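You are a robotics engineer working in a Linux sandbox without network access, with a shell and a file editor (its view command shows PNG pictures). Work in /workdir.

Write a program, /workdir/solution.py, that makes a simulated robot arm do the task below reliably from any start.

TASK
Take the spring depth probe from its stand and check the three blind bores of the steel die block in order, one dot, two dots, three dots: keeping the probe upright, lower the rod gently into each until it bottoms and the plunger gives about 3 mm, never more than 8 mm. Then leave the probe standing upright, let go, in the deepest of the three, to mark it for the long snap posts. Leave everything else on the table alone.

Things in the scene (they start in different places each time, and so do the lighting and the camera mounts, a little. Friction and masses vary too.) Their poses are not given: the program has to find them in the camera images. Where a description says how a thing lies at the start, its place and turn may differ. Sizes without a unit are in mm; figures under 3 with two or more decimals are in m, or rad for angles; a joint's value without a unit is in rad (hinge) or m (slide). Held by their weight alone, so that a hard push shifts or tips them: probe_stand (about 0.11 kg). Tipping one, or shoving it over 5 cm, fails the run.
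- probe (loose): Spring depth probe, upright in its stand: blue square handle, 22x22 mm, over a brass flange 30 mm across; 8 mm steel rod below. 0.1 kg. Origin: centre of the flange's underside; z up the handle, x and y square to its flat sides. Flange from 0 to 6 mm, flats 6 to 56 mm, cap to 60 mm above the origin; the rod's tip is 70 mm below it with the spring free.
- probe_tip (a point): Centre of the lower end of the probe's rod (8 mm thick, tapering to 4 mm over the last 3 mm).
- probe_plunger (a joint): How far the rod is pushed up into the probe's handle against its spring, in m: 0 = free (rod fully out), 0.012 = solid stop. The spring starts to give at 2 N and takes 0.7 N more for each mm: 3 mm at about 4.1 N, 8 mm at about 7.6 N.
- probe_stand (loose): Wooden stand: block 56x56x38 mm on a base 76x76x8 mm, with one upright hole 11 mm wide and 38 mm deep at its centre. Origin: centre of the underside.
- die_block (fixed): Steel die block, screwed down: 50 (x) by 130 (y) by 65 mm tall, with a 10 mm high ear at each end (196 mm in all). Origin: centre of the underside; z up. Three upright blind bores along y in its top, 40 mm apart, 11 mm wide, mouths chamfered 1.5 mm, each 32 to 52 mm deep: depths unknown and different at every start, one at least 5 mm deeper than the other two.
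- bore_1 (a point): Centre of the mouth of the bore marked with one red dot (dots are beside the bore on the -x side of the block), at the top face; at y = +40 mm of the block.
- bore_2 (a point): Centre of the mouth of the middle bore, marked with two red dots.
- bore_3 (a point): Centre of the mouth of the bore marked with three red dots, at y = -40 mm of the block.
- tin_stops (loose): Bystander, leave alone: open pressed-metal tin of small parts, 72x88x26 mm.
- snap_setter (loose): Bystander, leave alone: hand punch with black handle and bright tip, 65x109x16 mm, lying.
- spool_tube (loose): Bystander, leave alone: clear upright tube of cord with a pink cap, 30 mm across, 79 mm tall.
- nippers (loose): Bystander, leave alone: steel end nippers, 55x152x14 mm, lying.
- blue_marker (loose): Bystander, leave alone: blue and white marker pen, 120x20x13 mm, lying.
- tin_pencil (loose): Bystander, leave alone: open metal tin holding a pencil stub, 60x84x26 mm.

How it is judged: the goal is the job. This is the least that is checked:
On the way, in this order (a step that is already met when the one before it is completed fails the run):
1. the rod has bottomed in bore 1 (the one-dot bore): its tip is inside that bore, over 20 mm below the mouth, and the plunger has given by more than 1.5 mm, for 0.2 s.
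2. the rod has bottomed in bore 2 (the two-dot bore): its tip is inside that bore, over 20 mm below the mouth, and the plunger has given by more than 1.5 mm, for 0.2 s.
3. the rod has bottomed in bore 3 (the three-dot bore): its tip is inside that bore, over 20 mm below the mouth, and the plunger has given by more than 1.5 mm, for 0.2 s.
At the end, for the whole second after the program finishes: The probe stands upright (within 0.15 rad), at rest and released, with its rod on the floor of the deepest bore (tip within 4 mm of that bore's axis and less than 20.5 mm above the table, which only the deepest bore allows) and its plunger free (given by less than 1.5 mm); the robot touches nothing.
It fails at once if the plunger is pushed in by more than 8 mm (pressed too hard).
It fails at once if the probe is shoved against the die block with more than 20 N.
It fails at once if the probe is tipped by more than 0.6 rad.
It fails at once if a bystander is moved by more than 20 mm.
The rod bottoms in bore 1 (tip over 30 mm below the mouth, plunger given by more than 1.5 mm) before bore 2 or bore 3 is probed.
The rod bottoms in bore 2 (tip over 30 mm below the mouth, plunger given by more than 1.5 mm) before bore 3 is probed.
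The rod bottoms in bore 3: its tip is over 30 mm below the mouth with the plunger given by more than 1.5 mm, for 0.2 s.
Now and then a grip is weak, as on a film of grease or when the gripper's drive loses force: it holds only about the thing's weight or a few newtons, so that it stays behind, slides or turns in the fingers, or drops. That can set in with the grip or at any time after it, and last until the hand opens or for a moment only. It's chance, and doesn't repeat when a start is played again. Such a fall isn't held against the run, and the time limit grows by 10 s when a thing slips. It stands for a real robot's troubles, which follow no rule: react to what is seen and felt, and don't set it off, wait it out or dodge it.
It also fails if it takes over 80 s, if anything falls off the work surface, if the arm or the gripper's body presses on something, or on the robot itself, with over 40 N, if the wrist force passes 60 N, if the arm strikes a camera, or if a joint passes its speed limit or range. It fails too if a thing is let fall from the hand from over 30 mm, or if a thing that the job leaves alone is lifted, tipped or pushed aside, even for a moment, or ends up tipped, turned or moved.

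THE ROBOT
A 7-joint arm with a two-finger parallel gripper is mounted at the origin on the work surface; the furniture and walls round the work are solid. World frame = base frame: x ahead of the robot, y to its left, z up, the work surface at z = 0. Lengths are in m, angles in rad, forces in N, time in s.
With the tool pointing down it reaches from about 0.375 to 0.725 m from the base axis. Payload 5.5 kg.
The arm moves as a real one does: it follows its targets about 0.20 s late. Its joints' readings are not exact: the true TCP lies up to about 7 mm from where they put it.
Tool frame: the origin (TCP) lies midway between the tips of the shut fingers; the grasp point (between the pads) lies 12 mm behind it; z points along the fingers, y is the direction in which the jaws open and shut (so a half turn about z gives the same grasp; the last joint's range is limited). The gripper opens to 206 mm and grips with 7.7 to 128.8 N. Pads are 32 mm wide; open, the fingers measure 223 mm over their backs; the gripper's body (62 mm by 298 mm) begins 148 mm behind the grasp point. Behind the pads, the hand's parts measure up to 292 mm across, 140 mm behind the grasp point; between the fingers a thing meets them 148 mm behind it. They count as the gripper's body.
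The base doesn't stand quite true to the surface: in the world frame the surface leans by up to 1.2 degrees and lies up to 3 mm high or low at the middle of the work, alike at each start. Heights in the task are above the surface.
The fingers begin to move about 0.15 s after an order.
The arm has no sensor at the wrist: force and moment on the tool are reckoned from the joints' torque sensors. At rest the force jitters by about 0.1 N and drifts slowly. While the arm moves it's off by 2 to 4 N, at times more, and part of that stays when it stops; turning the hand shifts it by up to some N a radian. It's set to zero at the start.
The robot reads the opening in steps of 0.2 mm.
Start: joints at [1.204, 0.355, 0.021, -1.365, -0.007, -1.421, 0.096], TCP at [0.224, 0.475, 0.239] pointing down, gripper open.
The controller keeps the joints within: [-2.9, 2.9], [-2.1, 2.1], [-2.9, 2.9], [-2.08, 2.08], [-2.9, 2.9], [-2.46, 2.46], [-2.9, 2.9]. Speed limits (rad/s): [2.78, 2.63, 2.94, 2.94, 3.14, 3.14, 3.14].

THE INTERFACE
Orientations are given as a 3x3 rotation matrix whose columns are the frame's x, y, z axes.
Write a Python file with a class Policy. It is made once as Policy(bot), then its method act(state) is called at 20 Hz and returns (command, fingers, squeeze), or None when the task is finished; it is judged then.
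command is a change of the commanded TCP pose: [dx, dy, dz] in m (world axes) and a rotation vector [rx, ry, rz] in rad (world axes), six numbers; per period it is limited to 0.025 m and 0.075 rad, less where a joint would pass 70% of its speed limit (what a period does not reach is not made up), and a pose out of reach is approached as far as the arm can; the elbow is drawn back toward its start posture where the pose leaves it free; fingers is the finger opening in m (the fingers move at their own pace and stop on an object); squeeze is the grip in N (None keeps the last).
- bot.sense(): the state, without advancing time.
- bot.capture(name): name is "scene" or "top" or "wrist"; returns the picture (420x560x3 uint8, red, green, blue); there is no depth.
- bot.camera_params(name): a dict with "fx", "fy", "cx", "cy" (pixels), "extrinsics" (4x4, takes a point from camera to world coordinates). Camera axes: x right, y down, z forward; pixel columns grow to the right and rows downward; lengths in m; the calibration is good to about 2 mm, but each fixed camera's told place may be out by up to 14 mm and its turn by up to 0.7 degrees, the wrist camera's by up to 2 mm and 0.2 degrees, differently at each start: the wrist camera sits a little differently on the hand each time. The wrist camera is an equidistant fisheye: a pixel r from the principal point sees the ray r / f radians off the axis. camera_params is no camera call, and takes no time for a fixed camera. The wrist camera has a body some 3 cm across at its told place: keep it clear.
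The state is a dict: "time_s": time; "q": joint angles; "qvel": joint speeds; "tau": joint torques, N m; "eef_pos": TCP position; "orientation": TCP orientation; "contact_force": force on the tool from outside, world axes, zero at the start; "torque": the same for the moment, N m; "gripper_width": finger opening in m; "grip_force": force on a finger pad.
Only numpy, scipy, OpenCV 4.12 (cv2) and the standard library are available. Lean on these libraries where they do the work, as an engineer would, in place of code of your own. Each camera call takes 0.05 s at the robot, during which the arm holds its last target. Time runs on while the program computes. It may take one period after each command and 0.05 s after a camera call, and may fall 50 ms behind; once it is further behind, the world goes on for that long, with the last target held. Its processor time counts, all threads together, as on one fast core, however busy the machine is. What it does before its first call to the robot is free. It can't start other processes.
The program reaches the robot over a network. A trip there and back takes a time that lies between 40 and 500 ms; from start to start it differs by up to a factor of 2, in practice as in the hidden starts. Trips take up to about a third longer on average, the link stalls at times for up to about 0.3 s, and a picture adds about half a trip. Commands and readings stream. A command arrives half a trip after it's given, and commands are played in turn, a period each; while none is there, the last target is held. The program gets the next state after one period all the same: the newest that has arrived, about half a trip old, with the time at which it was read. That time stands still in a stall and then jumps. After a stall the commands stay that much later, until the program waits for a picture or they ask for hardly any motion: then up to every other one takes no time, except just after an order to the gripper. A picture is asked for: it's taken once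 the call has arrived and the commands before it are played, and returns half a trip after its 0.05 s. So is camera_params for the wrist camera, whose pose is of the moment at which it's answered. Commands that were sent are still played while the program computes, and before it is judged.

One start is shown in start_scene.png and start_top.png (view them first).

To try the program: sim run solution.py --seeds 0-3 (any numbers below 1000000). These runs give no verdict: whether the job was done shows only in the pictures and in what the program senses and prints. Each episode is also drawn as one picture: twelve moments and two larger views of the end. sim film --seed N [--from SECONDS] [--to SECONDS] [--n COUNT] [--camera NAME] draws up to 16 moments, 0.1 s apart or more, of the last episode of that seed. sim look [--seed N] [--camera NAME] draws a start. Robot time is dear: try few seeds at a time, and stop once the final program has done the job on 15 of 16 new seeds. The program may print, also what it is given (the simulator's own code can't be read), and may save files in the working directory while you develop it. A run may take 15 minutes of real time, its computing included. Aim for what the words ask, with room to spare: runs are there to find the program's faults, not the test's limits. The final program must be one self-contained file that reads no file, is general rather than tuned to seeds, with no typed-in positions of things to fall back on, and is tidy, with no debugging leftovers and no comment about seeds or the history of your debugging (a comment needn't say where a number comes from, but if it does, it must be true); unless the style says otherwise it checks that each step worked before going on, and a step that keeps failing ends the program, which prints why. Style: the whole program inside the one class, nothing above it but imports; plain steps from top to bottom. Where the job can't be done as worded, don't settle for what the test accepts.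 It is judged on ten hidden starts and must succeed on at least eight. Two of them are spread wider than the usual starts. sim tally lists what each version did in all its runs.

View /workdir/start_scene.png

View /workdir/start_top.png

```bash
cd /workdir; ls -la; sim --help; sim run --help; sim look --help; sim film --help; nproc; python3 -c "import cv2,scipy,numpy;print(cv2.__version__,scipy.__version__,numpy.__version__)"
```

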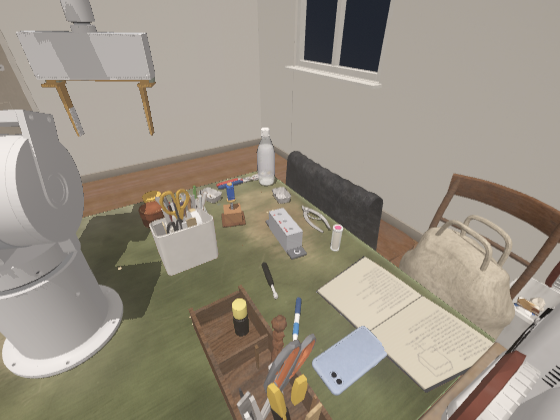

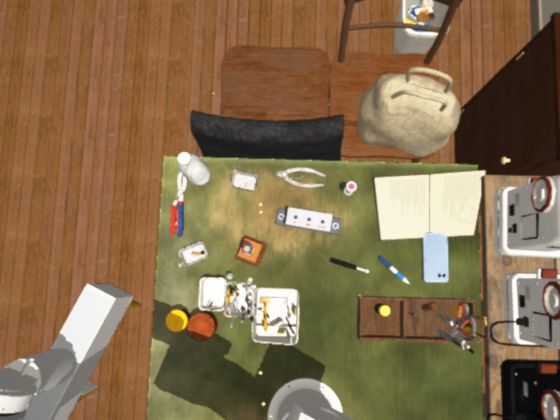

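```text
total 592
drwxr-xr-x  3 agent agent   4096 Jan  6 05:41 .
drwxr-xr-x 23 root  root    4096 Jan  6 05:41 ..
drwxr-xr-x  2 agent agent   4096 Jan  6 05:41 pics
-rw-r--r--  1 agent agent 269142 Jan  1  1970 start_scene.png
-rw-r--r--  1 agent agent 320709 Jan  1  1970 start_top.png
usage: sim [-h] {run,look,film,tally} ...

positional arguments:
  {run,look,film,tally}

options:
  -h, --help            show this help message and exit
usage: sim run [-h] [--seeds SEEDS] [--film] program

positional arguments:
  program

options:
  -h, --help     show this help message and exit
  --seeds SEEDS
  --film
usage: sim look [-h] [--seed SEED] [--camera CAMERA]

options:
  -h, --help       show this help message and exit
  --seed SEED
  --camera CAMERA
usage: sim film [-h] [--seed SEED] [--from START] [--to STOP] [--n N]
                [--camera CAMERA]

options:
  -h, --help       show this help message and exit
  --seed SEED
  --from START
  --to STOP
  --n N
  --camera CAMERA
4
4.12.0 1.16.1 2.3.5
```

```bash
cd /workdir; for s in 0 1 2 3 4 5; do sim look --seed $s --camera top; done; sim look --seed 0 --camera wrist; sim look --seed 0; ls pics; sim tally
```

```text
picture: /workdir/pics/look_1.png
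picture: /workdir/pics/look_2.png
picture: /workdir/pics/look_3.png
picture: /workdir/pics/look_4.png
picture: /workdir/pics/look_5.png
picture: /workdir/pics/look_6.png
picture: /workdir/pics/look_7.png
picture: /workdir/pics/look_8.png
look_1.png
look_2.png
look_3.png
look_4.png
look_5.png
look_6.png
look_7.png
look_8.png
no runs yet
```

```bash
cd /workdir; python3 -c "
import cv2,numpy as np
I=[cv2.imread(f'pics/look_{i}.png') for i in range(1,9)]
print([i.shape for i in I])
I=[cv2.resize(i,(560,420)) for i in I]+[np.zeros((420,560,3),np.uint8)]
cv2.imwrite('m.png',np.vstack([np.hstack(I[k:k+3]) for k in (0,3,6)]))"
```

View /workdir/m.png

```text
[(420, 560, 3), (420, 560, 3), (420, 560, 3), (420, 560, 3), (420, 560, 3), (420, 560, 3), (420, 560, 3), (420, 560, 3)]
```

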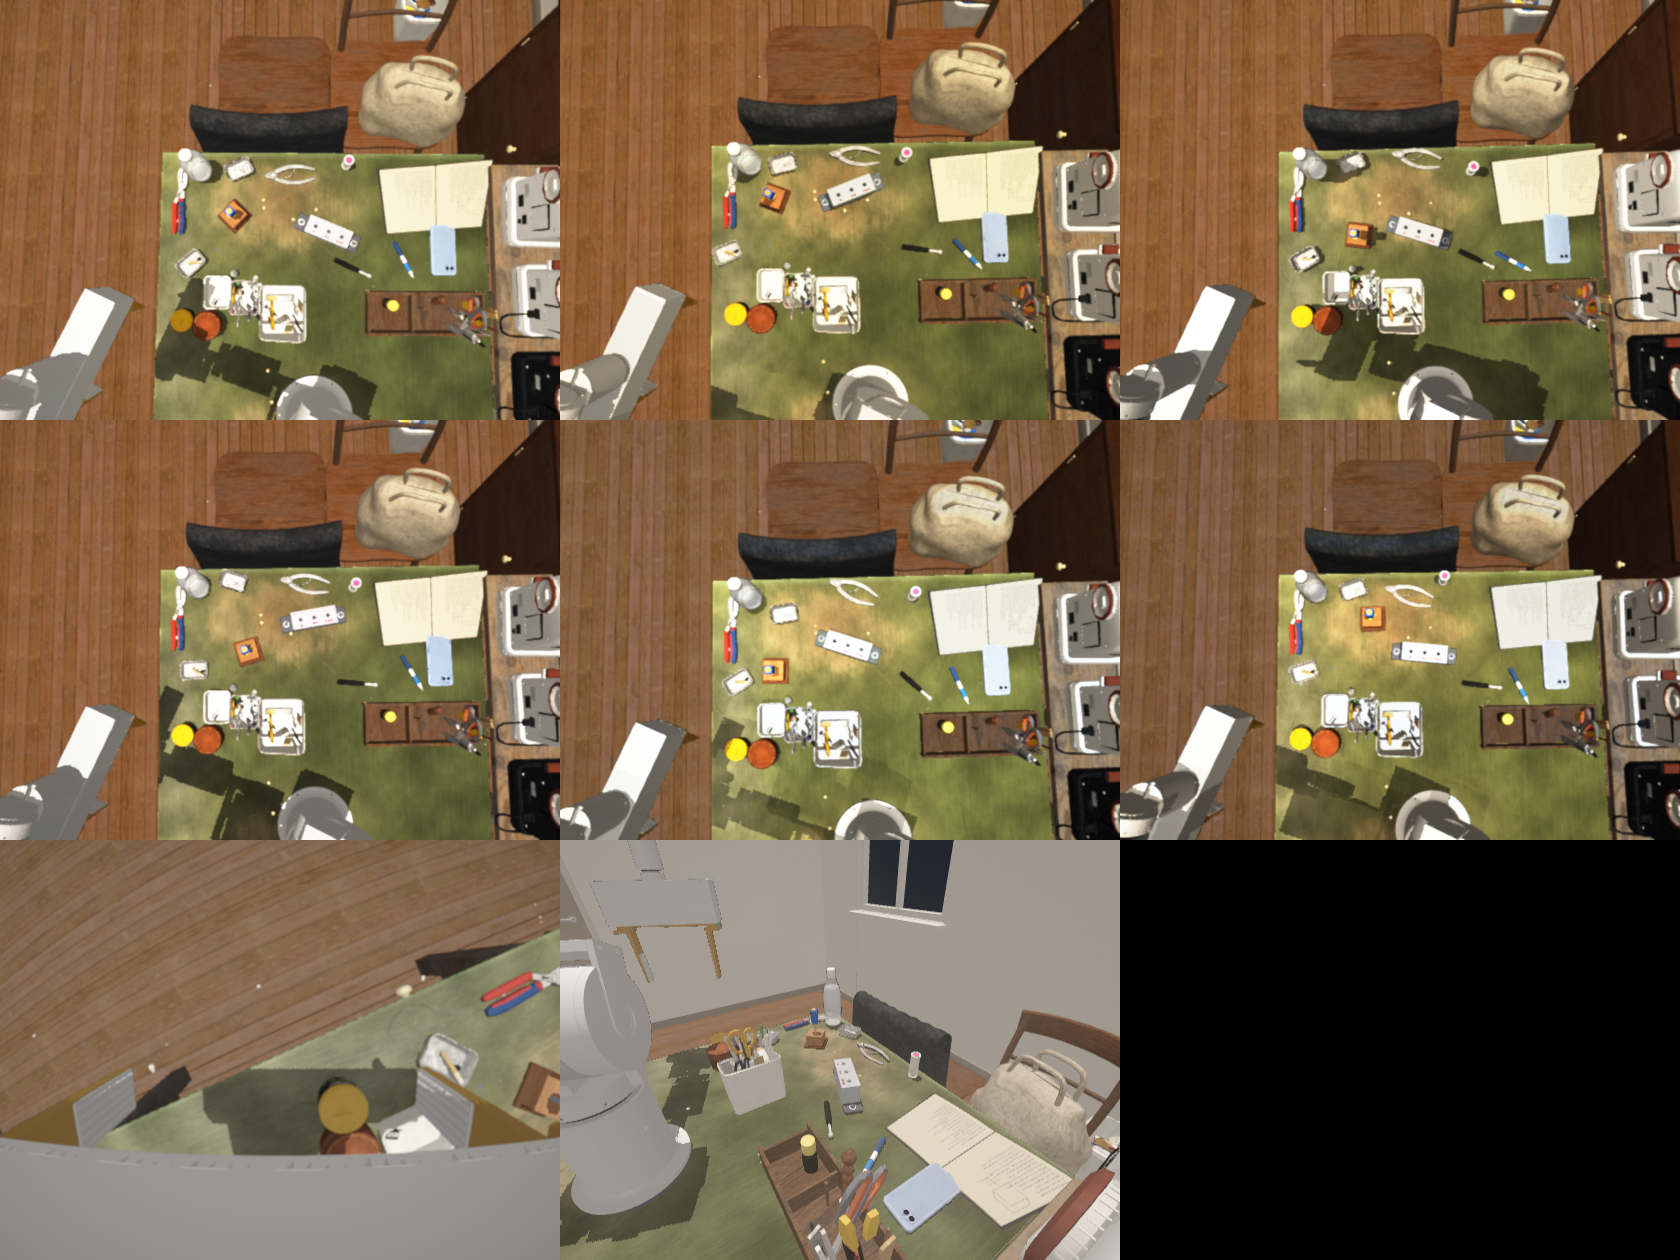

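```bash
cd /workdir; mkdir -p d; cat > e0.py <<'E'
import numpy as np, pickle, time
np.set_printoptions(precision=4,suppress=True)
class Policy:
    def __init__(s,bot):
        s.bot=bot
        st=bot.sense(); print(st)
        for n in ('scene','top','wrist'):
            p=bot.camera_params(n); print(n,p)
            print(bot.sense()['time_s'])
        T=np.eye(4);T[:3,:3]=st['orientation'];T[:3,3]=st['eef_pos']
        print(np.linalg.inv(T)@np.array(p['extrinsics']))
        im=bot.capture('top');print(bot.sense()['time_s'])
    def act(s,st): return None
E
sim run e0.py --seeds 0
```

```text
seed 0: ran (1.52 s)
  peaks (forces smoothed over 0.04 s; joint_speed as a share of its limit): {'wrist_N': 0.09, 'joint_speed': 0.0}
  printed:
    {'time_s': 0.0, 'q': array([ 1.2035,  0.3552,  0.0213, -1.3659, -0.0073, -1.4215,  0.0955]), 'qvel': array([-0.0007, -0.0003, -0.0006,  0.0002,  0.0003,  0.0011,  0.0002]), 'tau': array([  0.7356, -65.4908,  -3.5307,  37.7457,  -2.075 ,  -0.0398,
             0.0162]), 'eef_pos': array([0.2243, 0.4743, 0.2381]), 'orientation': array([[ 0.4275,  0.904 , -0.0005],
           [ 0.904 , -0.4275, -0.0008],
           [-0.0009, -0.0001, -1.    ]]), 'contact_force': array([0., 0., 0.]), 'torque': array([-0.0045, -0.0029, -0.0067]), 'grip_force': 0.0, 'gripper_width': 0.205556}
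    scene {'fx': 278.6794125402861, 'fy': 278.6794125402861, 'cx': 278.5056959566688, 'cy': 213.21953490130923, 'extrinsics': array([[ 0.8442, -0.3071,  0.4394,  0.175 ],
           [-0.5353, -0.4378,  0.7224, -0.568 ],
           [-0.0295, -0.845 , -0.5339,  0.525 ],
           [ 0.    ,  0.    ,  0.    ,  1.    ]])}
    0.0
    top {'fx': 464.31683122136974, 'fy': 464.31683122136974, 'cx': 290.42972429072336, 'cy': 213.53281287707443, 'extrinsics': array([[-0.003 , -0.9937,  0.1125,  0.4246],
           [-0.9999,  0.0043,  0.0117,  0.0542],
           [-0.0121, -0.1124, -0.9936,  1.3827],
           [ 0.    ,  0.    ,  0.    ,  1.    ]])}
    0.0
    wrist {'fx': 380.5909446263235, 'fy': 380.5909446263235, 'cx': 283.5991670335916, 'cy': 216.4949763278088, 'extrinsics': array([[ 0.9037, -0.4195, -0.0857,  0.2633],
           [-0.4282, -0.8859, -0.1782,  0.5373],
           [-0.0012,  0.1977, -0.9803,  0.4939],
           [ 0.    ,  0.    ,  0.    ,  1.    ]])}
    0.0417
    [[-0.0007 -0.9804 -0.1968  0.0734]
     [ 1.     -0.0005 -0.0013  0.0083]
     [ 0.0011 -0.1968  0.9804 -0.2559]
     [ 0.      0.      0.      1.    ]]
    0.1833
1 run
```

```bash
cd /workdir; cat > e1.py <<'E'
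import numpy as np, pickle, time, cv2
from scipy.spatial.transform import Rotation as Rot
np.set_printoptions(precision=4,suppress=True)
class Policy:
    def __init__(s,bot):
        s.bot=bot; s.st=bot.sense(); s.p=s.st['eef_pos'].copy(); s.R=s.st['orientation'].copy()
        s.g=s.run(); s.w=0.08; s.log=[]; s.shots=[]
    def act(s,st):
        s.st=st; s.log.append((st,s.p.copy()))
        c=next(s.g,None)
        if c is None:
            pickle.dump((s.log,s.shots),open(f'/workdir/d/e1_{int(time.time()*10)}.pk','wb')); return None
        return c,s.w,30
    def move(s,p,yaw,T):
        R=Rot.from_euler('z',yaw).as_matrix()@np.diag([1.,-1,-1])
        dp=np.array(p)-s.p; dr=Rot.from_matrix(R@s.R.T).as_rotvec(); n=int(T*20)
        u=np.linspace(0,1,n+1); u=np.diff(u*u*(3-2*u))
        for k in u:
            s.p=s.p+dp*k
            yield np.r_[dp*k,dr*k]
        s.R=R
    def wait(s,T):
        for k in range(int(T*20)): yield np.zeros(6)
    def shot(s,n):
        t0=s.bot.sense()['time_s']
        im=s.bot.capture(n); t1=s.bot.sense()['time_s'];P=s.bot.camera_params(n); st=s.bot.sense(); s.shots.append((n,im,P,st))
        T=np.eye(4);T[:3,:3]=st['orientation'];T[:3,3]=st['eef_pos']
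        print(n,t0,t1,st['time_s'],st['eef_pos']-s.p,st['contact_force'])
        if n=='wrist':
            X=np.linalg.inv(T)@P['extrinsics'];print(X[:3,3],Rot.from_matrix(X[:3,:3]).as_rotvec())
    def run(s):
        s.shot('top');s.shot('scene');s.shot('wrist')
        yield from s.move([.42,.3,.28],0.3,1.5)
        yield from s.move([.54,.18,.2],0,1.5); yield from s.wait(.6); s.shot('wrist');s.shot('scene')
        yield from s.move([.54,.18,.165],0,1.); yield from s.wait(.6); s.shot('wrist')
        yield from s.move([.54,-.04,.165],0,1.5); yield from s.wait(.6); s.shot('wrist')
        yield from s.move([.54,-.04,.12],0,1.); yield from s.wait(.6); s.shot('wrist')
        yield from s.move([.54,-.04,.15],0,1.); yield from s.wait(1)
        for k in range(80):
            s.p=s.p+[0,0,-.00025]; yield np.array([0,0,-.00025,0,0,0])
        yield from s.wait(1)
        for k in range(4):
            yield from s.move(s.p+[0,0,-.003],0,.3); yield from s.wait(.8)
E
sim run e1.py --seeds 0-1; ls d
```

```text
seed 0: ran (23.34 s)
  peaks (forces smoothed over 0.04 s; joint_speed as a share of its limit): {'wrist_N': 1.55, 'joint_speed': 0.14}
  printed:
    top 0.0 0.125 0.125 [-0.  0. -0.] [ 0.0255 -0.029   0.0086]
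    scene 0.125 0.2667 0.2667 [0. 0. 0.] [-0.0375 -0.2341 -0.0775]
    wrist 0.2667 0.4417 0.525 [0.0002 0.0004 0.0003] [-0.2603 -0.7506 -0.1218]
    [ 0.0734  0.0083 -0.2559] [-0.1546 -0.1565  1.5658]
    wrist 4.125 4.2917 4.3583 [ 0.0001  0.0007 -0.0001] [ 3.4641 -3.2027 -1.6064]
    [ 0.0734  0.0083 -0.2559] [-0.1546 -0.1565  1.5658]
    scene 4.3583 4.5 4.5 [0.0003 0.0005 0.0005] [ 3.665  -3.3474 -1.2153]
    wrist 6.1083 6.275 6.3583 [-0.0003  0.0002 -0.0013] [ 4.4067 -3.2405 -0.9596]
    [ 0.0734  0.0083 -0.2559] [-0.1546 -0.1565  1.5658]
    wrist 8.45 8.6167 8.7 [0.0012 0.001  0.0003] [ 3.2037 -3.7022 -0.0998]
    [ 0.0734  0.0083 -0.2559] [-0.1546 -0.1565  1.5658]
    wrist 10.3 10.4917 10.5583 [-0.0001  0.0004 -0.0003] [ 3.5108 -3.9198  0.7641]
    [ 0.0734  0.0083 -0.2559] [-0.1546 -0.1565  1.5658]
seed 1: ran (23.35 s)
  peaks (forces smoothed over 0.04 s; joint_speed as a share of its limit): {'wrist_N': 1.55, 'joint_speed': 0.14}
  printed:
    top 0.0 0.1167 0.1167 [0. 0. 0.] [ 0.057  -0.013  -0.0364]
    scene 0.1167 0.2667 0.2667 [-0.  0.  0.] [-0.0565  0.0245 -0.1751]
    wrist 0.2667 0.4333 0.5083 [0.0002 0.0004 0.0003] [0.1042 0.605  0.0398]
    [ 0.0734  0.0083 -0.2559] [-0.1546 -0.1565  1.5658]
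    wrist 4.1083 4.3 4.3667 [ 0.0001  0.0007 -0.    ] [-4.581   1.4659 -1.102 ]
    [ 0.0734  0.0083 -0.2559] [-0.1546 -0.1565  1.5658]
    scene 4.3667 4.5083 4.5083 [0.0004 0.0005 0.0005] [-4.3914  0.6318 -1.4029]
    wrist 6.1167 6.275 6.3583 [-0.0003  0.0002 -0.0013] [-5.1593  0.653   0.1986]
    [ 0.0734  0.0083 -0.2559] [-0.1546 -0.1565  1.5658]
    wrist 8.4583 8.625 8.7 [0.0012 0.0011 0.0003] [-4.1776  0.3572  0.528 ]
    [ 0.0734  0.0083 -0.2559] [-0.1546 -0.1565  1.5658]
    wrist 10.3 10.475 10.55 [-0.0001  0.0004 -0.0003] [-3.5418  0.1945  0.2757]
    [ 0.0734  0.0083 -0.2559] [-0.1546 -0.1565  1.5658]
seed 0 drawn, picture: /workdir/pics/film_3_0.png
seed 1 drawn, picture: /workdir/pics/film_3_1.png
2 run
e1_17992142676.pk
e1_17992142677.pk
```

```bash
cd /workdir; python3 -c "import matplotlib;print(matplotlib.__version__)"; cat > v.py <<'E'
import pickle,glob,cv2,numpy as np
F=sorted(glob.glob('d/e1_*'))
log,sh=pickle.load(open(F[0],'rb'))
I=[cv2.resize(s[1][...,::-1],None,fx=1.5,fy=1.5,interpolation=cv2.INTER_CUBIC) for s in sh]
cv2.imwrite('m.png',np.vstack([np.hstack([I[3],I[5]]),np.hstack([I[6],I[7]])]))
np.set_printoptions(precision=2,suppress=True,linewidth=200)
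for f in F:
  log,sh=pickle.load(open(f,'rb'))
  for st,p in log[-215::4]: print('%.2f'%st['time_s'],p*1e3,(st['eef_pos']-p)*1e3,st['contact_force'],st['torque'])
E
python3 v.py
```

View /workdir/m.png

```text
11.25 [540.   -40.   143.52] [  0.14   0.3  -11.33] [-3.6  -0.54 -0.91] [ 0.05  0.19 -0.13]
11.45 [540.   -40.   149.16] [ 0.59  0.36 -7.74] [-2.78 -0.25  0.04] [ 0.03  0.1  -0.07]
11.65 [540. -40. 150.] [ 0.45  0.35 -2.11] [-2.89 -0.15 -0.49] [ 0.05  0.16 -0.07]
11.85 [540. -40. 150.] [0.31 0.35 0.1 ] [-3.55 -0.54 -1.04] [ 0.05  0.21 -0.13]
12.04 [540. -40. 150.] [0.16 0.36 0.22] [-3.18 -0.7  -1.23] [ 0.03  0.23 -0.11]
12.25 [540. -40. 150.] [0.42 0.36 0.5 ] [-3.24 -0.53 -1.05] [ 0.05  0.21 -0.1 ]
12.45 [540. -40. 150.] [0.67 0.36 0.7 ] [-3.52 -0.66 -0.52] [ 0.01  0.17 -0.14]
12.65 [540.  -40.  149.5] [0.88 0.36 1.34] [-3.7  -0.13 -0.01] [ 0.03  0.14 -0.08]
12.84 [540.  -40.  148.5] [1.04 0.36 2.39] [-3.79 -0.14  0.02] [ 0.01  0.13 -0.1 ]
13.04 [540.  -40.  147.5] [0.06 0.36 2.72] [-3.46 -0.45  0.72] [ 0.01  0.07 -0.11]
13.25 [540.  -40.  146.5] [-1.02  0.35  2.37] [-3.33  0.36  0.69] [ 0.01  0.05 -0.05]
13.45 [540.  -40.  145.5] [0.08 0.36 2.69] [-3.13  0.35  1.21] [ 0.01  0.   -0.02]
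13.65 [540.  -40.  144.5] [0.4  0.36 2.95] [-2.98  0.4   0.69] [ 0.01  0.06 -0.04]
13.85 [540.  -40.  143.5] [0.64 0.36 3.25] [-2.99  1.08  0.21] [0.05 0.11 0.02]
14.05 [540.  -40.  142.5] [0.33 0.36 2.27] [-3.1   0.84  0.38] [0.04 0.08 0.  ]
14.25 [540.  -40.  141.5] [0.18 0.35 1.81] [-2.87  1.05  0.55] [ 0.03  0.05 -0.  ]
14.45 [540.  -40.  140.5] [0.21 0.35 1.82] [-3.88  1.01 -0.04] [ 0.06  0.13 -0.01]
14.65 [540.  -40.  139.5] [0.19 0.36 1.78] [-3.56  1.32  0.09] [0.06 0.13 0.03]
14.85 [540.  -40.  138.5] [0.19 0.35 1.77] [-3.39  1.46  0.18] [0.07 0.1  0.04]
15.04 [540.  -40.  137.5] [0.19 0.35 1.81] [-3.79  0.97  0.05] [ 0.06  0.11 -0.01]
15.25 [540.  -40.  136.5] [0.19 0.35 1.77] [-3.63  0.52 -0.2 ] [ 0.04  0.14 -0.04]
15.45 [540.  -40.  135.5] [0.19 0.35 1.77] [-3.34  0.28  0.09] [ 0.05  0.11 -0.04]
15.65 [540.  -40.  134.5] [0.19 0.36 1.77] [-3.78 -0.06 -0.52] [ 0.04  0.16 -0.08]
15.85 [540.  -40.  133.5] [0.18 0.35 1.82] [-4.38  0.42 -0.52] [ 0.06  0.19 -0.07]
16.05 [540.  -40.  132.5] [0.19 0.35 1.86] [-5.05  0.22 -0.02] [ 0.06  0.16 -0.11]
16.25 [540.  -40.  131.5] [0.18 0.35 1.85] [-4.94 -0.05  0.27] [ 0.02  0.14 -0.11]
16.45 [540.  -40.  130.5] [0.19 0.35 1.86] [-4.51 -0.12  0.3 ] [ 0.02  0.13 -0.11]
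16.65 [540. -40. 130.] [0.19 0.35 1.36] [-4.79  0.42  0.62] [ 0.02  0.1  -0.06]
16.85 [540. -40. 130.] [0.1  0.36 0.52] [-4.91  0.26  0.73] [ 0.02  0.11 -0.1 ]
17.05 [540. -40. 130.] [0.19 0.39 0.42] [-4.93  0.07  0.81] [ 0.    0.1  -0.08]
17.24 [540. -40. 130.] [0.23 0.42 0.41] [-4.97  0.27  0.74] [ 0.01  0.1  -0.1 ]
17.45 [540. -40. 130.] [0.25 0.45 0.4 ] [-4.94  0.28  0.81] [ 0.01  0.09 -0.1 ]
17.64 [540.   -40.   129.22] [0.28 0.19 1.21] [-4.97  0.26  0.58] [ 0.01  0.12 -0.08]
17.85 [540. -40. 127.] [0.11 0.21 3.14] [-4.59  0.86  1.07] [ 0.03  0.08 -0.04]
18.04 [540. -40. 127.] [0.19 0.21 1.37] [-4.81  0.8   0.5 ] [ 0.04  0.1  -0.03]
18.25 [540. -40. 127.] [0.03 0.2  0.33] [-4.05 -0.18  1.12] [-0.    0.04 -0.12]
18.45 [540. -40. 127.] [0.13 0.2  0.33] [-4.34 -0.26  1.09] [-0.01  0.04 -0.13]
18.65 [540. -40. 127.] [0.15 0.2  0.33] [-4.26 -0.27  1.07] [ 0.    0.06 -0.13]
18.85 [540.   -40.   124.78] [0.17 0.21 2.55] [-4.21 -0.35  1.14] [-0.02  0.04 -0.12]
19.05 [540. -40. 124.] [0.77 0.21 2.75] [-3.8  -1.    0.85] [-0.02  0.07 -0.17]
19.25 [540. -40. 124.] [-0.07  0.19  0.49] [-3.67 -0.72  0.96] [-0.    0.04 -0.14]
19.44 [540. -40. 124.] [0.12 0.19 0.33] [-3.09 -0.74  0.61] [-0.01  0.06 -0.14]
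19.64 [540. -40. 124.] [0.16 0.19 0.33] [-3.14 -0.89  0.71] [-0.01  0.06 -0.14]
19.85 [540.   -40.   123.22] [0.16 0.19 1.11] [-3.19 -0.9   0.69] [ 0.01  0.06 -0.15]
20.05 [540. -40. 121.] [0.54 0.2  3.33] [-3.64 -1.06  0.34] [-0.    0.1  -0.17]
20.25 [540. -40. 121.] [0.46 0.19 1.38] [-3.88 -0.64 -0.29] [ 0.03  0.14 -0.15]
20.45 [540. -40. 121.] [0.08 0.18 0.3 ] [-3.34 -0.12 -0.82] [ 0.06  0.17 -0.1 ]
20.65 [540. -40. 121.] [0.19 0.18 0.3 ] [-3.27 -0.56 -0.54] [-0.01  0.15 -0.11]
20.85 [540. -40. 121.] [0.18 0.53 0.25] [-3.9  -0.68 -0.14] [ 0.02  0.15 -0.14]
21.05 [540.   -40.   118.78] [0.17 0.49 2.48] [-3.87 -0.67 -0.25] [ 0.02  0.13 -0.14]
21.25 [540. -40. 118.] [ 0.9  -0.19  2.82] [-3.04 -0.67 -0.5 ] [ 0.03  0.15 -0.13]
21.45 [540. -40. 118.] [-0.14 -0.12  0.47] [-3.54  0.09  0.18] [ 0.05  0.12 -0.07]
21.65 [540. -40. 118.] [ 0.   -0.09  0.3 ] [-3.4   0.15  0.63] [ 0.02  0.08 -0.06]
21.85 [540. -40. 118.] [0.05 0.2  0.3 ] [-3.27  0.49  0.88] [ 0.04  0.05 -0.04]
11.25 [540.   -40.   143.52] [  0.     0.3  -11.85] [ 2.62 -3.91 -1.18] [-0.69 -0.37 -0.19]
11.45 [540.   -40.   149.16] [ 0.62  0.36 -8.06] [ 3.48 -3.52 -1.42] [-0.64 -0.54 -0.21]
11.66 [540. -40. 150.] [ 0.44  0.35 -2.12] [ 3.42 -3.13 -0.34] [-0.52 -0.55 -0.21]
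11.86 [540. -40. 150.] [0.31 0.35 0.09] [ 4.31 -3.49 -1.09] [-0.63 -0.68 -0.26]
12.06 [540. -40. 150.] [0.17 0.36 0.23] [ 4.74 -3.48 -1.37] [-0.63 -0.75 -0.26]
12.25 [540. -40. 150.] [0.41 0.36 0.48] [ 4.52 -3.28 -1.2 ] [-0.6  -0.72 -0.26]
12.46 [540. -40. 150.] [0.67 0.36 0.69] [ 4.11 -3.13 -1.17] [-0.55 -0.66 -0.23]
12.66 [540.  -40.  149.5] [0.88 0.36 1.33] [ 4.54 -3.01 -0.98] [-0.54 -0.69 -0.24]
12.86 [540.  -40.  148.5] [1.04 0.37 2.38] [ 4.63 -2.91 -0.98] [-0.52 -0.74 -0.26]
13.06 [540.  -40.  147.5] [0.04 0.36 2.71] [ 5.21 -3.21 -0.43] [-0.55 -0.84 -0.29]
13.26 [540.  -40.  146.5] [-1.11  0.34  2.39] [ 3.89 -3.73 -0.73] [-0.65 -0.62 -0.23]
13.46 [540.  -40.  145.5] [0.06 0.36 2.72] [ 2.41 -3.45 -0.24] [-0.57 -0.36 -0.16]
13.66 [540.  -40.  144.5] [0.4  0.36 2.98] [ 2.68 -3.99 -0.39] [-0.67 -0.41 -0.18]
13.86 [540.  -40.  143.5] [0.63 0.36 3.27] [ 3.11 -3.64  0.18] [-0.6  -0.51 -0.19]
14.06 [540.  -40.  142.5] [0.35 0.36 2.3 ] [ 2.59 -2.63 -0.19] [-0.42 -0.4  -0.14]
14.26 [540.  -40.  141.5] [0.18 0.35 1.81] [ 2.59 -2.94  0.14] [-0.45 -0.42 -0.16]
14.46 [540.  -40.  140.5] [0.21 0.36 1.82] [ 2.89 -3.71 -0.01] [-0.59 -0.46 -0.19]
14.66 [540.  -40.  139.5] [0.19 0.36 1.78] [ 3.03 -3.8  -0.51] [-0.62 -0.48 -0.18]
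14.85 [540.  -40.  138.5] [0.19 0.36 1.81] [ 3.21 -3.79 -0.46] [-0.64 -0.52 -0.22]
15.06 [540.  -40.  137.5] [0.19 0.35 1.77] [ 3.14 -3.84 -0.28] [-0.65 -0.49 -0.22]
15.26 [540.  -40.  136.5] [0.19 0.35 1.77] [ 2.9  -4.16  0.14] [-0.65 -0.46 -0.21]
15.46 [540.  -40.  135.5] [0.19 0.36 1.77] [ 2.84 -4.23 -0.26] [-0.72 -0.44 -0.2 ]
15.66 [540.  -40.  134.5] [0.19 0.36 1.77] [ 3.84 -4.27 -0.71] [-0.72 -0.62 -0.24]
15.86 [540.  -40.  133.5] [0.19 0.35 1.77] [ 3.35 -3.76 -0.48] [-0.62 -0.53 -0.22]
16.06 [540.  -40.  132.5] [0.19 0.36 1.77] [ 3.5  -3.14 -0.55] [-0.54 -0.55 -0.2 ]
16.26 [540.  -40.  131.5] [0.19 0.35 1.77] [ 3.22 -3.16 -0.05] [-0.51 -0.5  -0.2 ]
16.40 [540.  -40.  130.5] [0.18 0.35 2.06] [ 2.67 -3.38 -0.18] [-0.55 -0.43 -0.18]
16.66 [540. -40. 130.] [0.16 0.36 1.32] [ 3.29 -2.81 -0.53] [-0.49 -0.52 -0.2 ]
16.86 [540. -40. 130.] [0.14 0.36 0.56] [ 3.46 -2.82 -0.83] [-0.48 -0.54 -0.19]
17.06 [540. -40. 130.] [0.18 0.39 0.42] [ 3.71 -3.19 -0.58] [-0.54 -0.6  -0.2 ]
17.26 [540. -40. 130.] [0.22 0.42 0.41] [ 3.62 -3.29 -0.59] [-0.57 -0.57 -0.22]
17.45 [540. -40. 130.] [0.25 0.45 0.4 ] [ 3.55 -3.52 -0.6 ] [-0.61 -0.57 -0.22]
17.66 [540.   -40.   129.22] [0.28 0.2  1.21] [ 3.3  -3.79 -1.36] [-0.69 -0.51 -0.2 ]
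17.86 [540. -40. 127.] [0.28 0.21 3.09] [ 3.16 -3.17 -1.15] [-0.57 -0.48 -0.18]
18.06 [540. -40. 127.] [0.04 0.2  0.95] [ 4.35 -3.23 -0.12] [-0.51 -0.73 -0.25]
18.26 [540. -40. 127.] [0.06 0.2  0.32] [ 4.08 -3.43 -0.31] [-0.58 -0.63 -0.24]
18.46 [540. -40. 127.] [0.14 0.21 0.32] [ 4.25 -3.7  -0.28] [-0.62 -0.7  -0.26]
18.66 [540. -40. 127.] [0.15 0.21 0.32] [ 4.29 -3.67 -0.32] [-0.61 -0.7  -0.24]
18.86 [540.   -40.   124.78] [0.2  0.2  2.55] [ 4.25 -3.77 -0.24] [-0.64 -0.71 -0.25]
19.06 [540. -40. 124.] [0.71 0.2  2.51] [ 5.12 -4.5  -0.41] [-0.75 -0.81 -0.32]
19.26 [540. -40. 124.] [-0.06  0.19  0.43] [ 4.35 -3.05 -0.56] [-0.51 -0.72 -0.26]
19.46 [540. -40. 124.] [0.14 0.19 0.33] [ 4.07 -3.24 -0.7 ] [-0.56 -0.65 -0.22]
19.66 [540. -40. 124.] [0.17 0.19 0.33] [ 4.16 -3.05 -0.61] [-0.52 -0.67 -0.25]
19.86 [540.   -40.   123.22] [0.17 0.19 1.11] [ 4.22 -3.1  -0.56] [-0.51 -0.66 -0.24]
20.06 [540. -40. 121.] [0.65 0.2  3.31] [ 4.28 -2.61 -0.26] [-0.43 -0.67 -0.25]
20.26 [540. -40. 121.] [0.31 0.19 1.14] [ 3.98 -3.16 -1.13] [-0.55 -0.64 -0.22]
20.46 [540. -40. 121.] [0.1  0.18 0.29] [ 4.2  -3.89 -0.74] [-0.67 -0.67 -0.26]
20.66 [540. -40. 121.] [0.17 0.46 0.25] [ 4.72 -3.88 -1.01] [-0.68 -0.76 -0.28]
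20.86 [540. -40. 121.] [0.18 0.54 0.24] [ 4.56 -3.87 -0.92] [-0.68 -0.73 -0.27]
21.05 [540.   -40.   118.78] [0.18 0.46 2.47] [ 4.31 -3.93 -1.02] [-0.68 -0.7  -0.27]
21.25 [540. -40. 118.] [ 0.84 -0.2   2.72] [ 4.18 -3.73  0.27] [-0.6  -0.67 -0.25]
21.46 [540. -40. 118.] [-0.17 -0.1   0.39] [ 3.66 -2.32 -0.43] [-0.39 -0.6  -0.2 ]
21.66 [540. -40. 118.] [ 0.01 -0.09  0.3 ] [ 3.94 -2.49 -0.66] [-0.41 -0.63 -0.23]
21.86 [540. -40. 118.] [0.06 0.27 0.3 ] [ 4.12 -2.51 -0.44] [-0.41 -0.66 -0.24]
Traceback (most recent call last):
  File "<string>", line 1, in <module>
    import matplotlib;print(matplotlib.__version__)
    ^^^^^^^^^^^^^^^^^
ModuleNotFoundError: No module named 'matplotlib'
```

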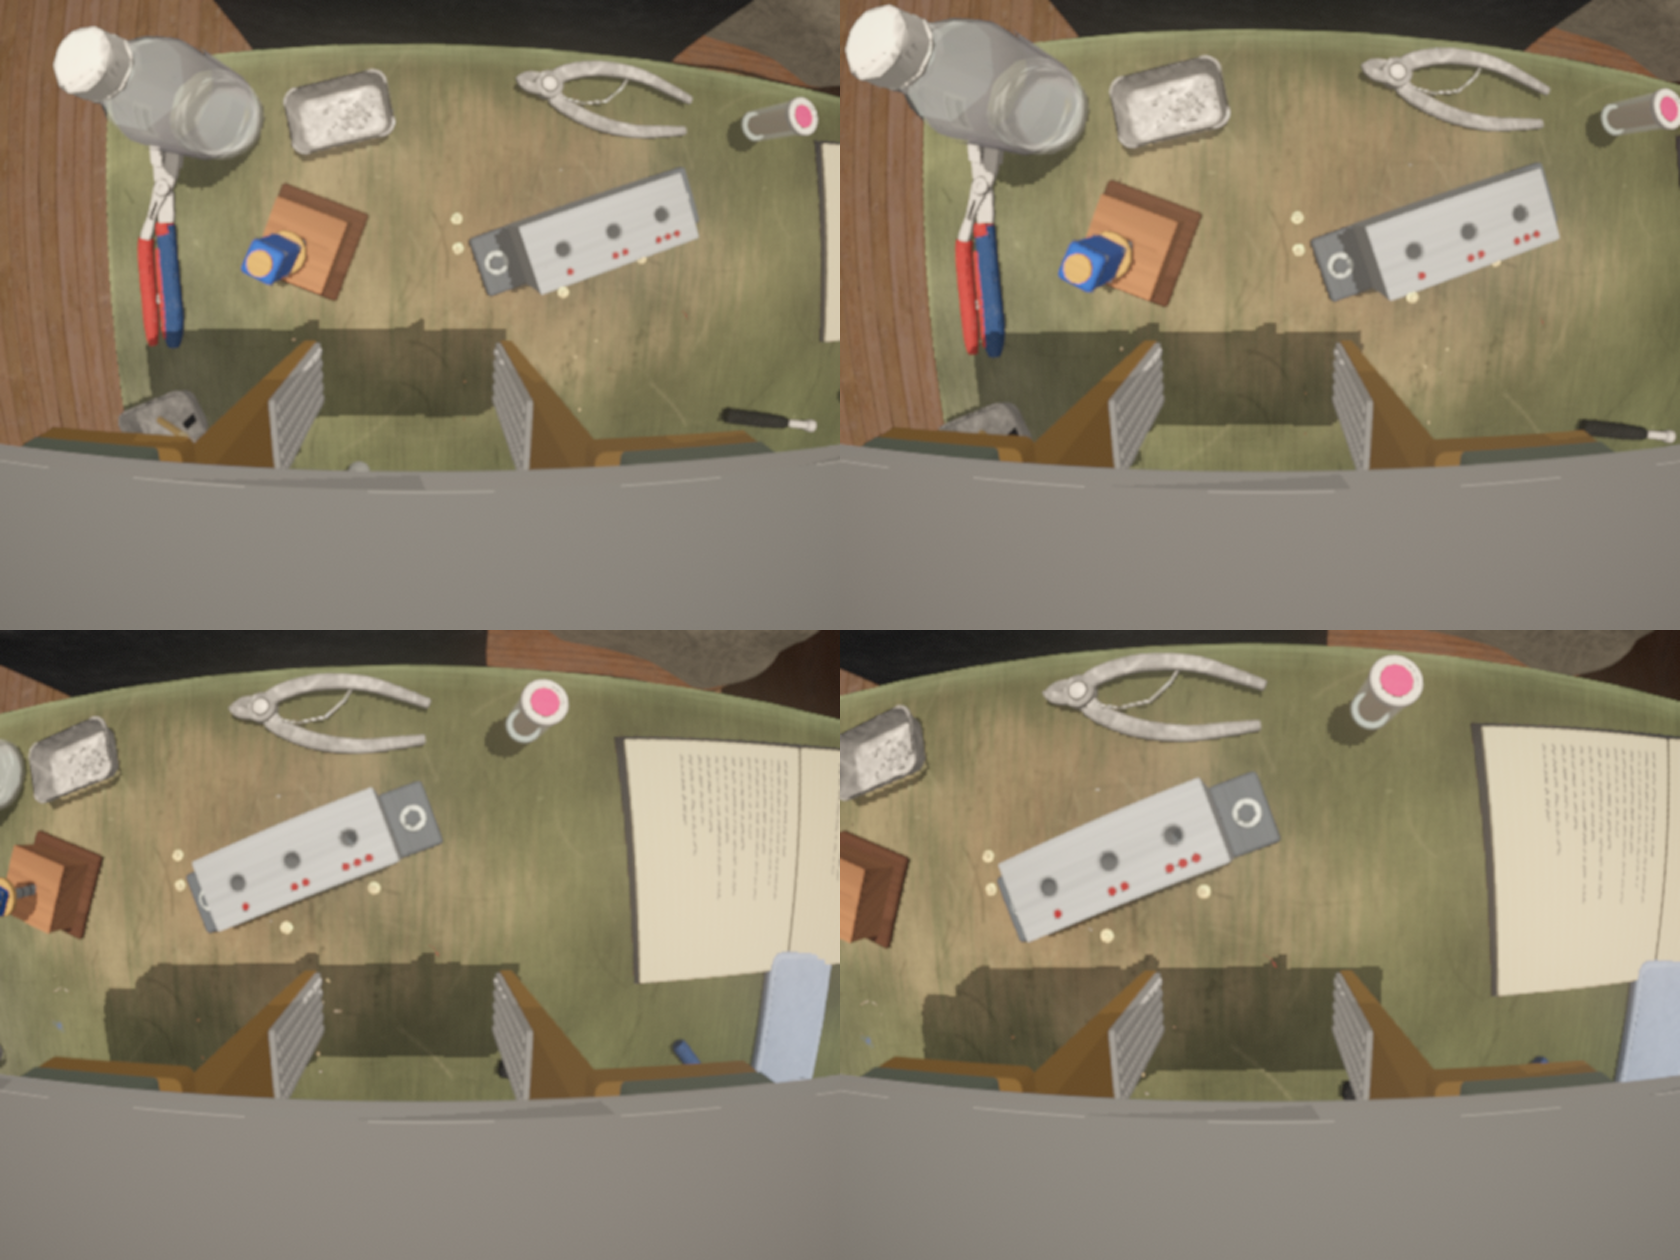

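```bash
cd /workdir; cat > v.py <<'E'
import pickle,glob,cv2,numpy as np
np.set_printoptions(precision=4,suppress=True,linewidth=200)
F=sorted(glob.glob('d/e1_*'))
log,sh=pickle.load(open(F[0],'rb'))
def z(i,x,y,r=50,sh=sh): return cv2.resize(sh[i][1][y-r:y+r,x-r:x+r,::-1],(550,550),interpolation=cv2.INTER_CUBIC)
_,s2=pickle.load(open(F[1],'rb'))
cv2.imwrite('m.png',np.vstack([np.hstack([z(5,175,175),z(7,200,150),z(0,215,195,40)]),np.hstack([z(0,290,190,40),z(0,235,215,40,s2),z(0,325,230,40,s2)])]))
def ray(s,u,v):
    P=s[2];d=np.array([(u-P['cx'])/P['fx'],(v-P['cy'])/P['fy']]);r=np.linalg.norm(d)
    d=np.r_[d/r*np.sin(r),np.cos(r)] if s[0]=='wrist' else np.r_[d,1]/np.hypot(r,1)
    return P['extrinsics'][:3,3],P['extrinsics'][:3,:3]@d
def tri(*R):
    A=sum(np.eye(3)-np.outer(d,d) for o,d in R);b=sum((np.eye(3)-np.outer(d,d))@o for o,d in R);return np.linalg.solve(A,b)
print('bottle',tri(ray(sh[3],84/1.5,62/1.5),ray(sh[0],175,153)),tri(ray(sh[3],84/1.5,62/1.5),ray(sh[5],35/1.5,43/1.5)))
print('bore2',tri(ray(sh[5],628/1.5,231/1.5),ray(sh[6],291/1.5,230/1.5)))
print('cap',tri(ray(sh[3],259/1.5,263/1.5),ray(sh[5],237/1.5,269/1.5)))
for f in F:
  log,sh=pickle.load(open(f,'rb'))
  W=np.array([np.r_[s['contact_force'],s['torque']] for s,p in log[-180:-5]]);print(W.std(0));print(np.corrcoef(W.T)[2])
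  A=np.c_[W[:,[0,1,3,4,5]],np.ones(len(W))];c=np.linalg.lstsq(A,W[:,2],rcond=None)[0];print(c,(W[:,2]-A@c).std())
  T=np.array([s['tau'] for s,p in log[-180:-105]]);print(np.diff(T,axis=0).std(0),T.std(0))
E
python3 v.py
```

View /workdir/m.png

```text
bottle [0.6928 0.3552 0.1902] [0.6872 0.3226 0.236 ]
bore2 [0.6038 0.0396 0.0601]
cap [0.587  0.2646 0.1504]
[0.6716 0.6334 0.5272 0.0226 0.0422 0.0529]
[-0.2056 -0.0964  1.     -0.6205 -0.8916 -0.148 ]
[ -0.2781   0.114   -1.9531 -11.5413  -0.5212   0.4085] 0.1265496011928833
[0.1528 1.7524 0.1298 0.2486 0.0484 0.352  0.0271] [ 0.3467 15.9724  0.3235  0.3714  0.0918  0.6762  0.051 ]
[0.6638 0.4727 0.3648 0.0838 0.1115 0.0326]
[-0.3102  0.0075  1.      0.2102  0.2643  0.247 ]
[-0.5636 -2.4579 14.414  -2.7283 -1.5557 -0.475 ] 0.1875438052939815
[0.1208 1.7834 0.1201 0.2398 0.0697 0.3308 0.0239] [ 0.2693 16.2714  0.2786  0.4219  0.1557  0.7918  0.0332]
```

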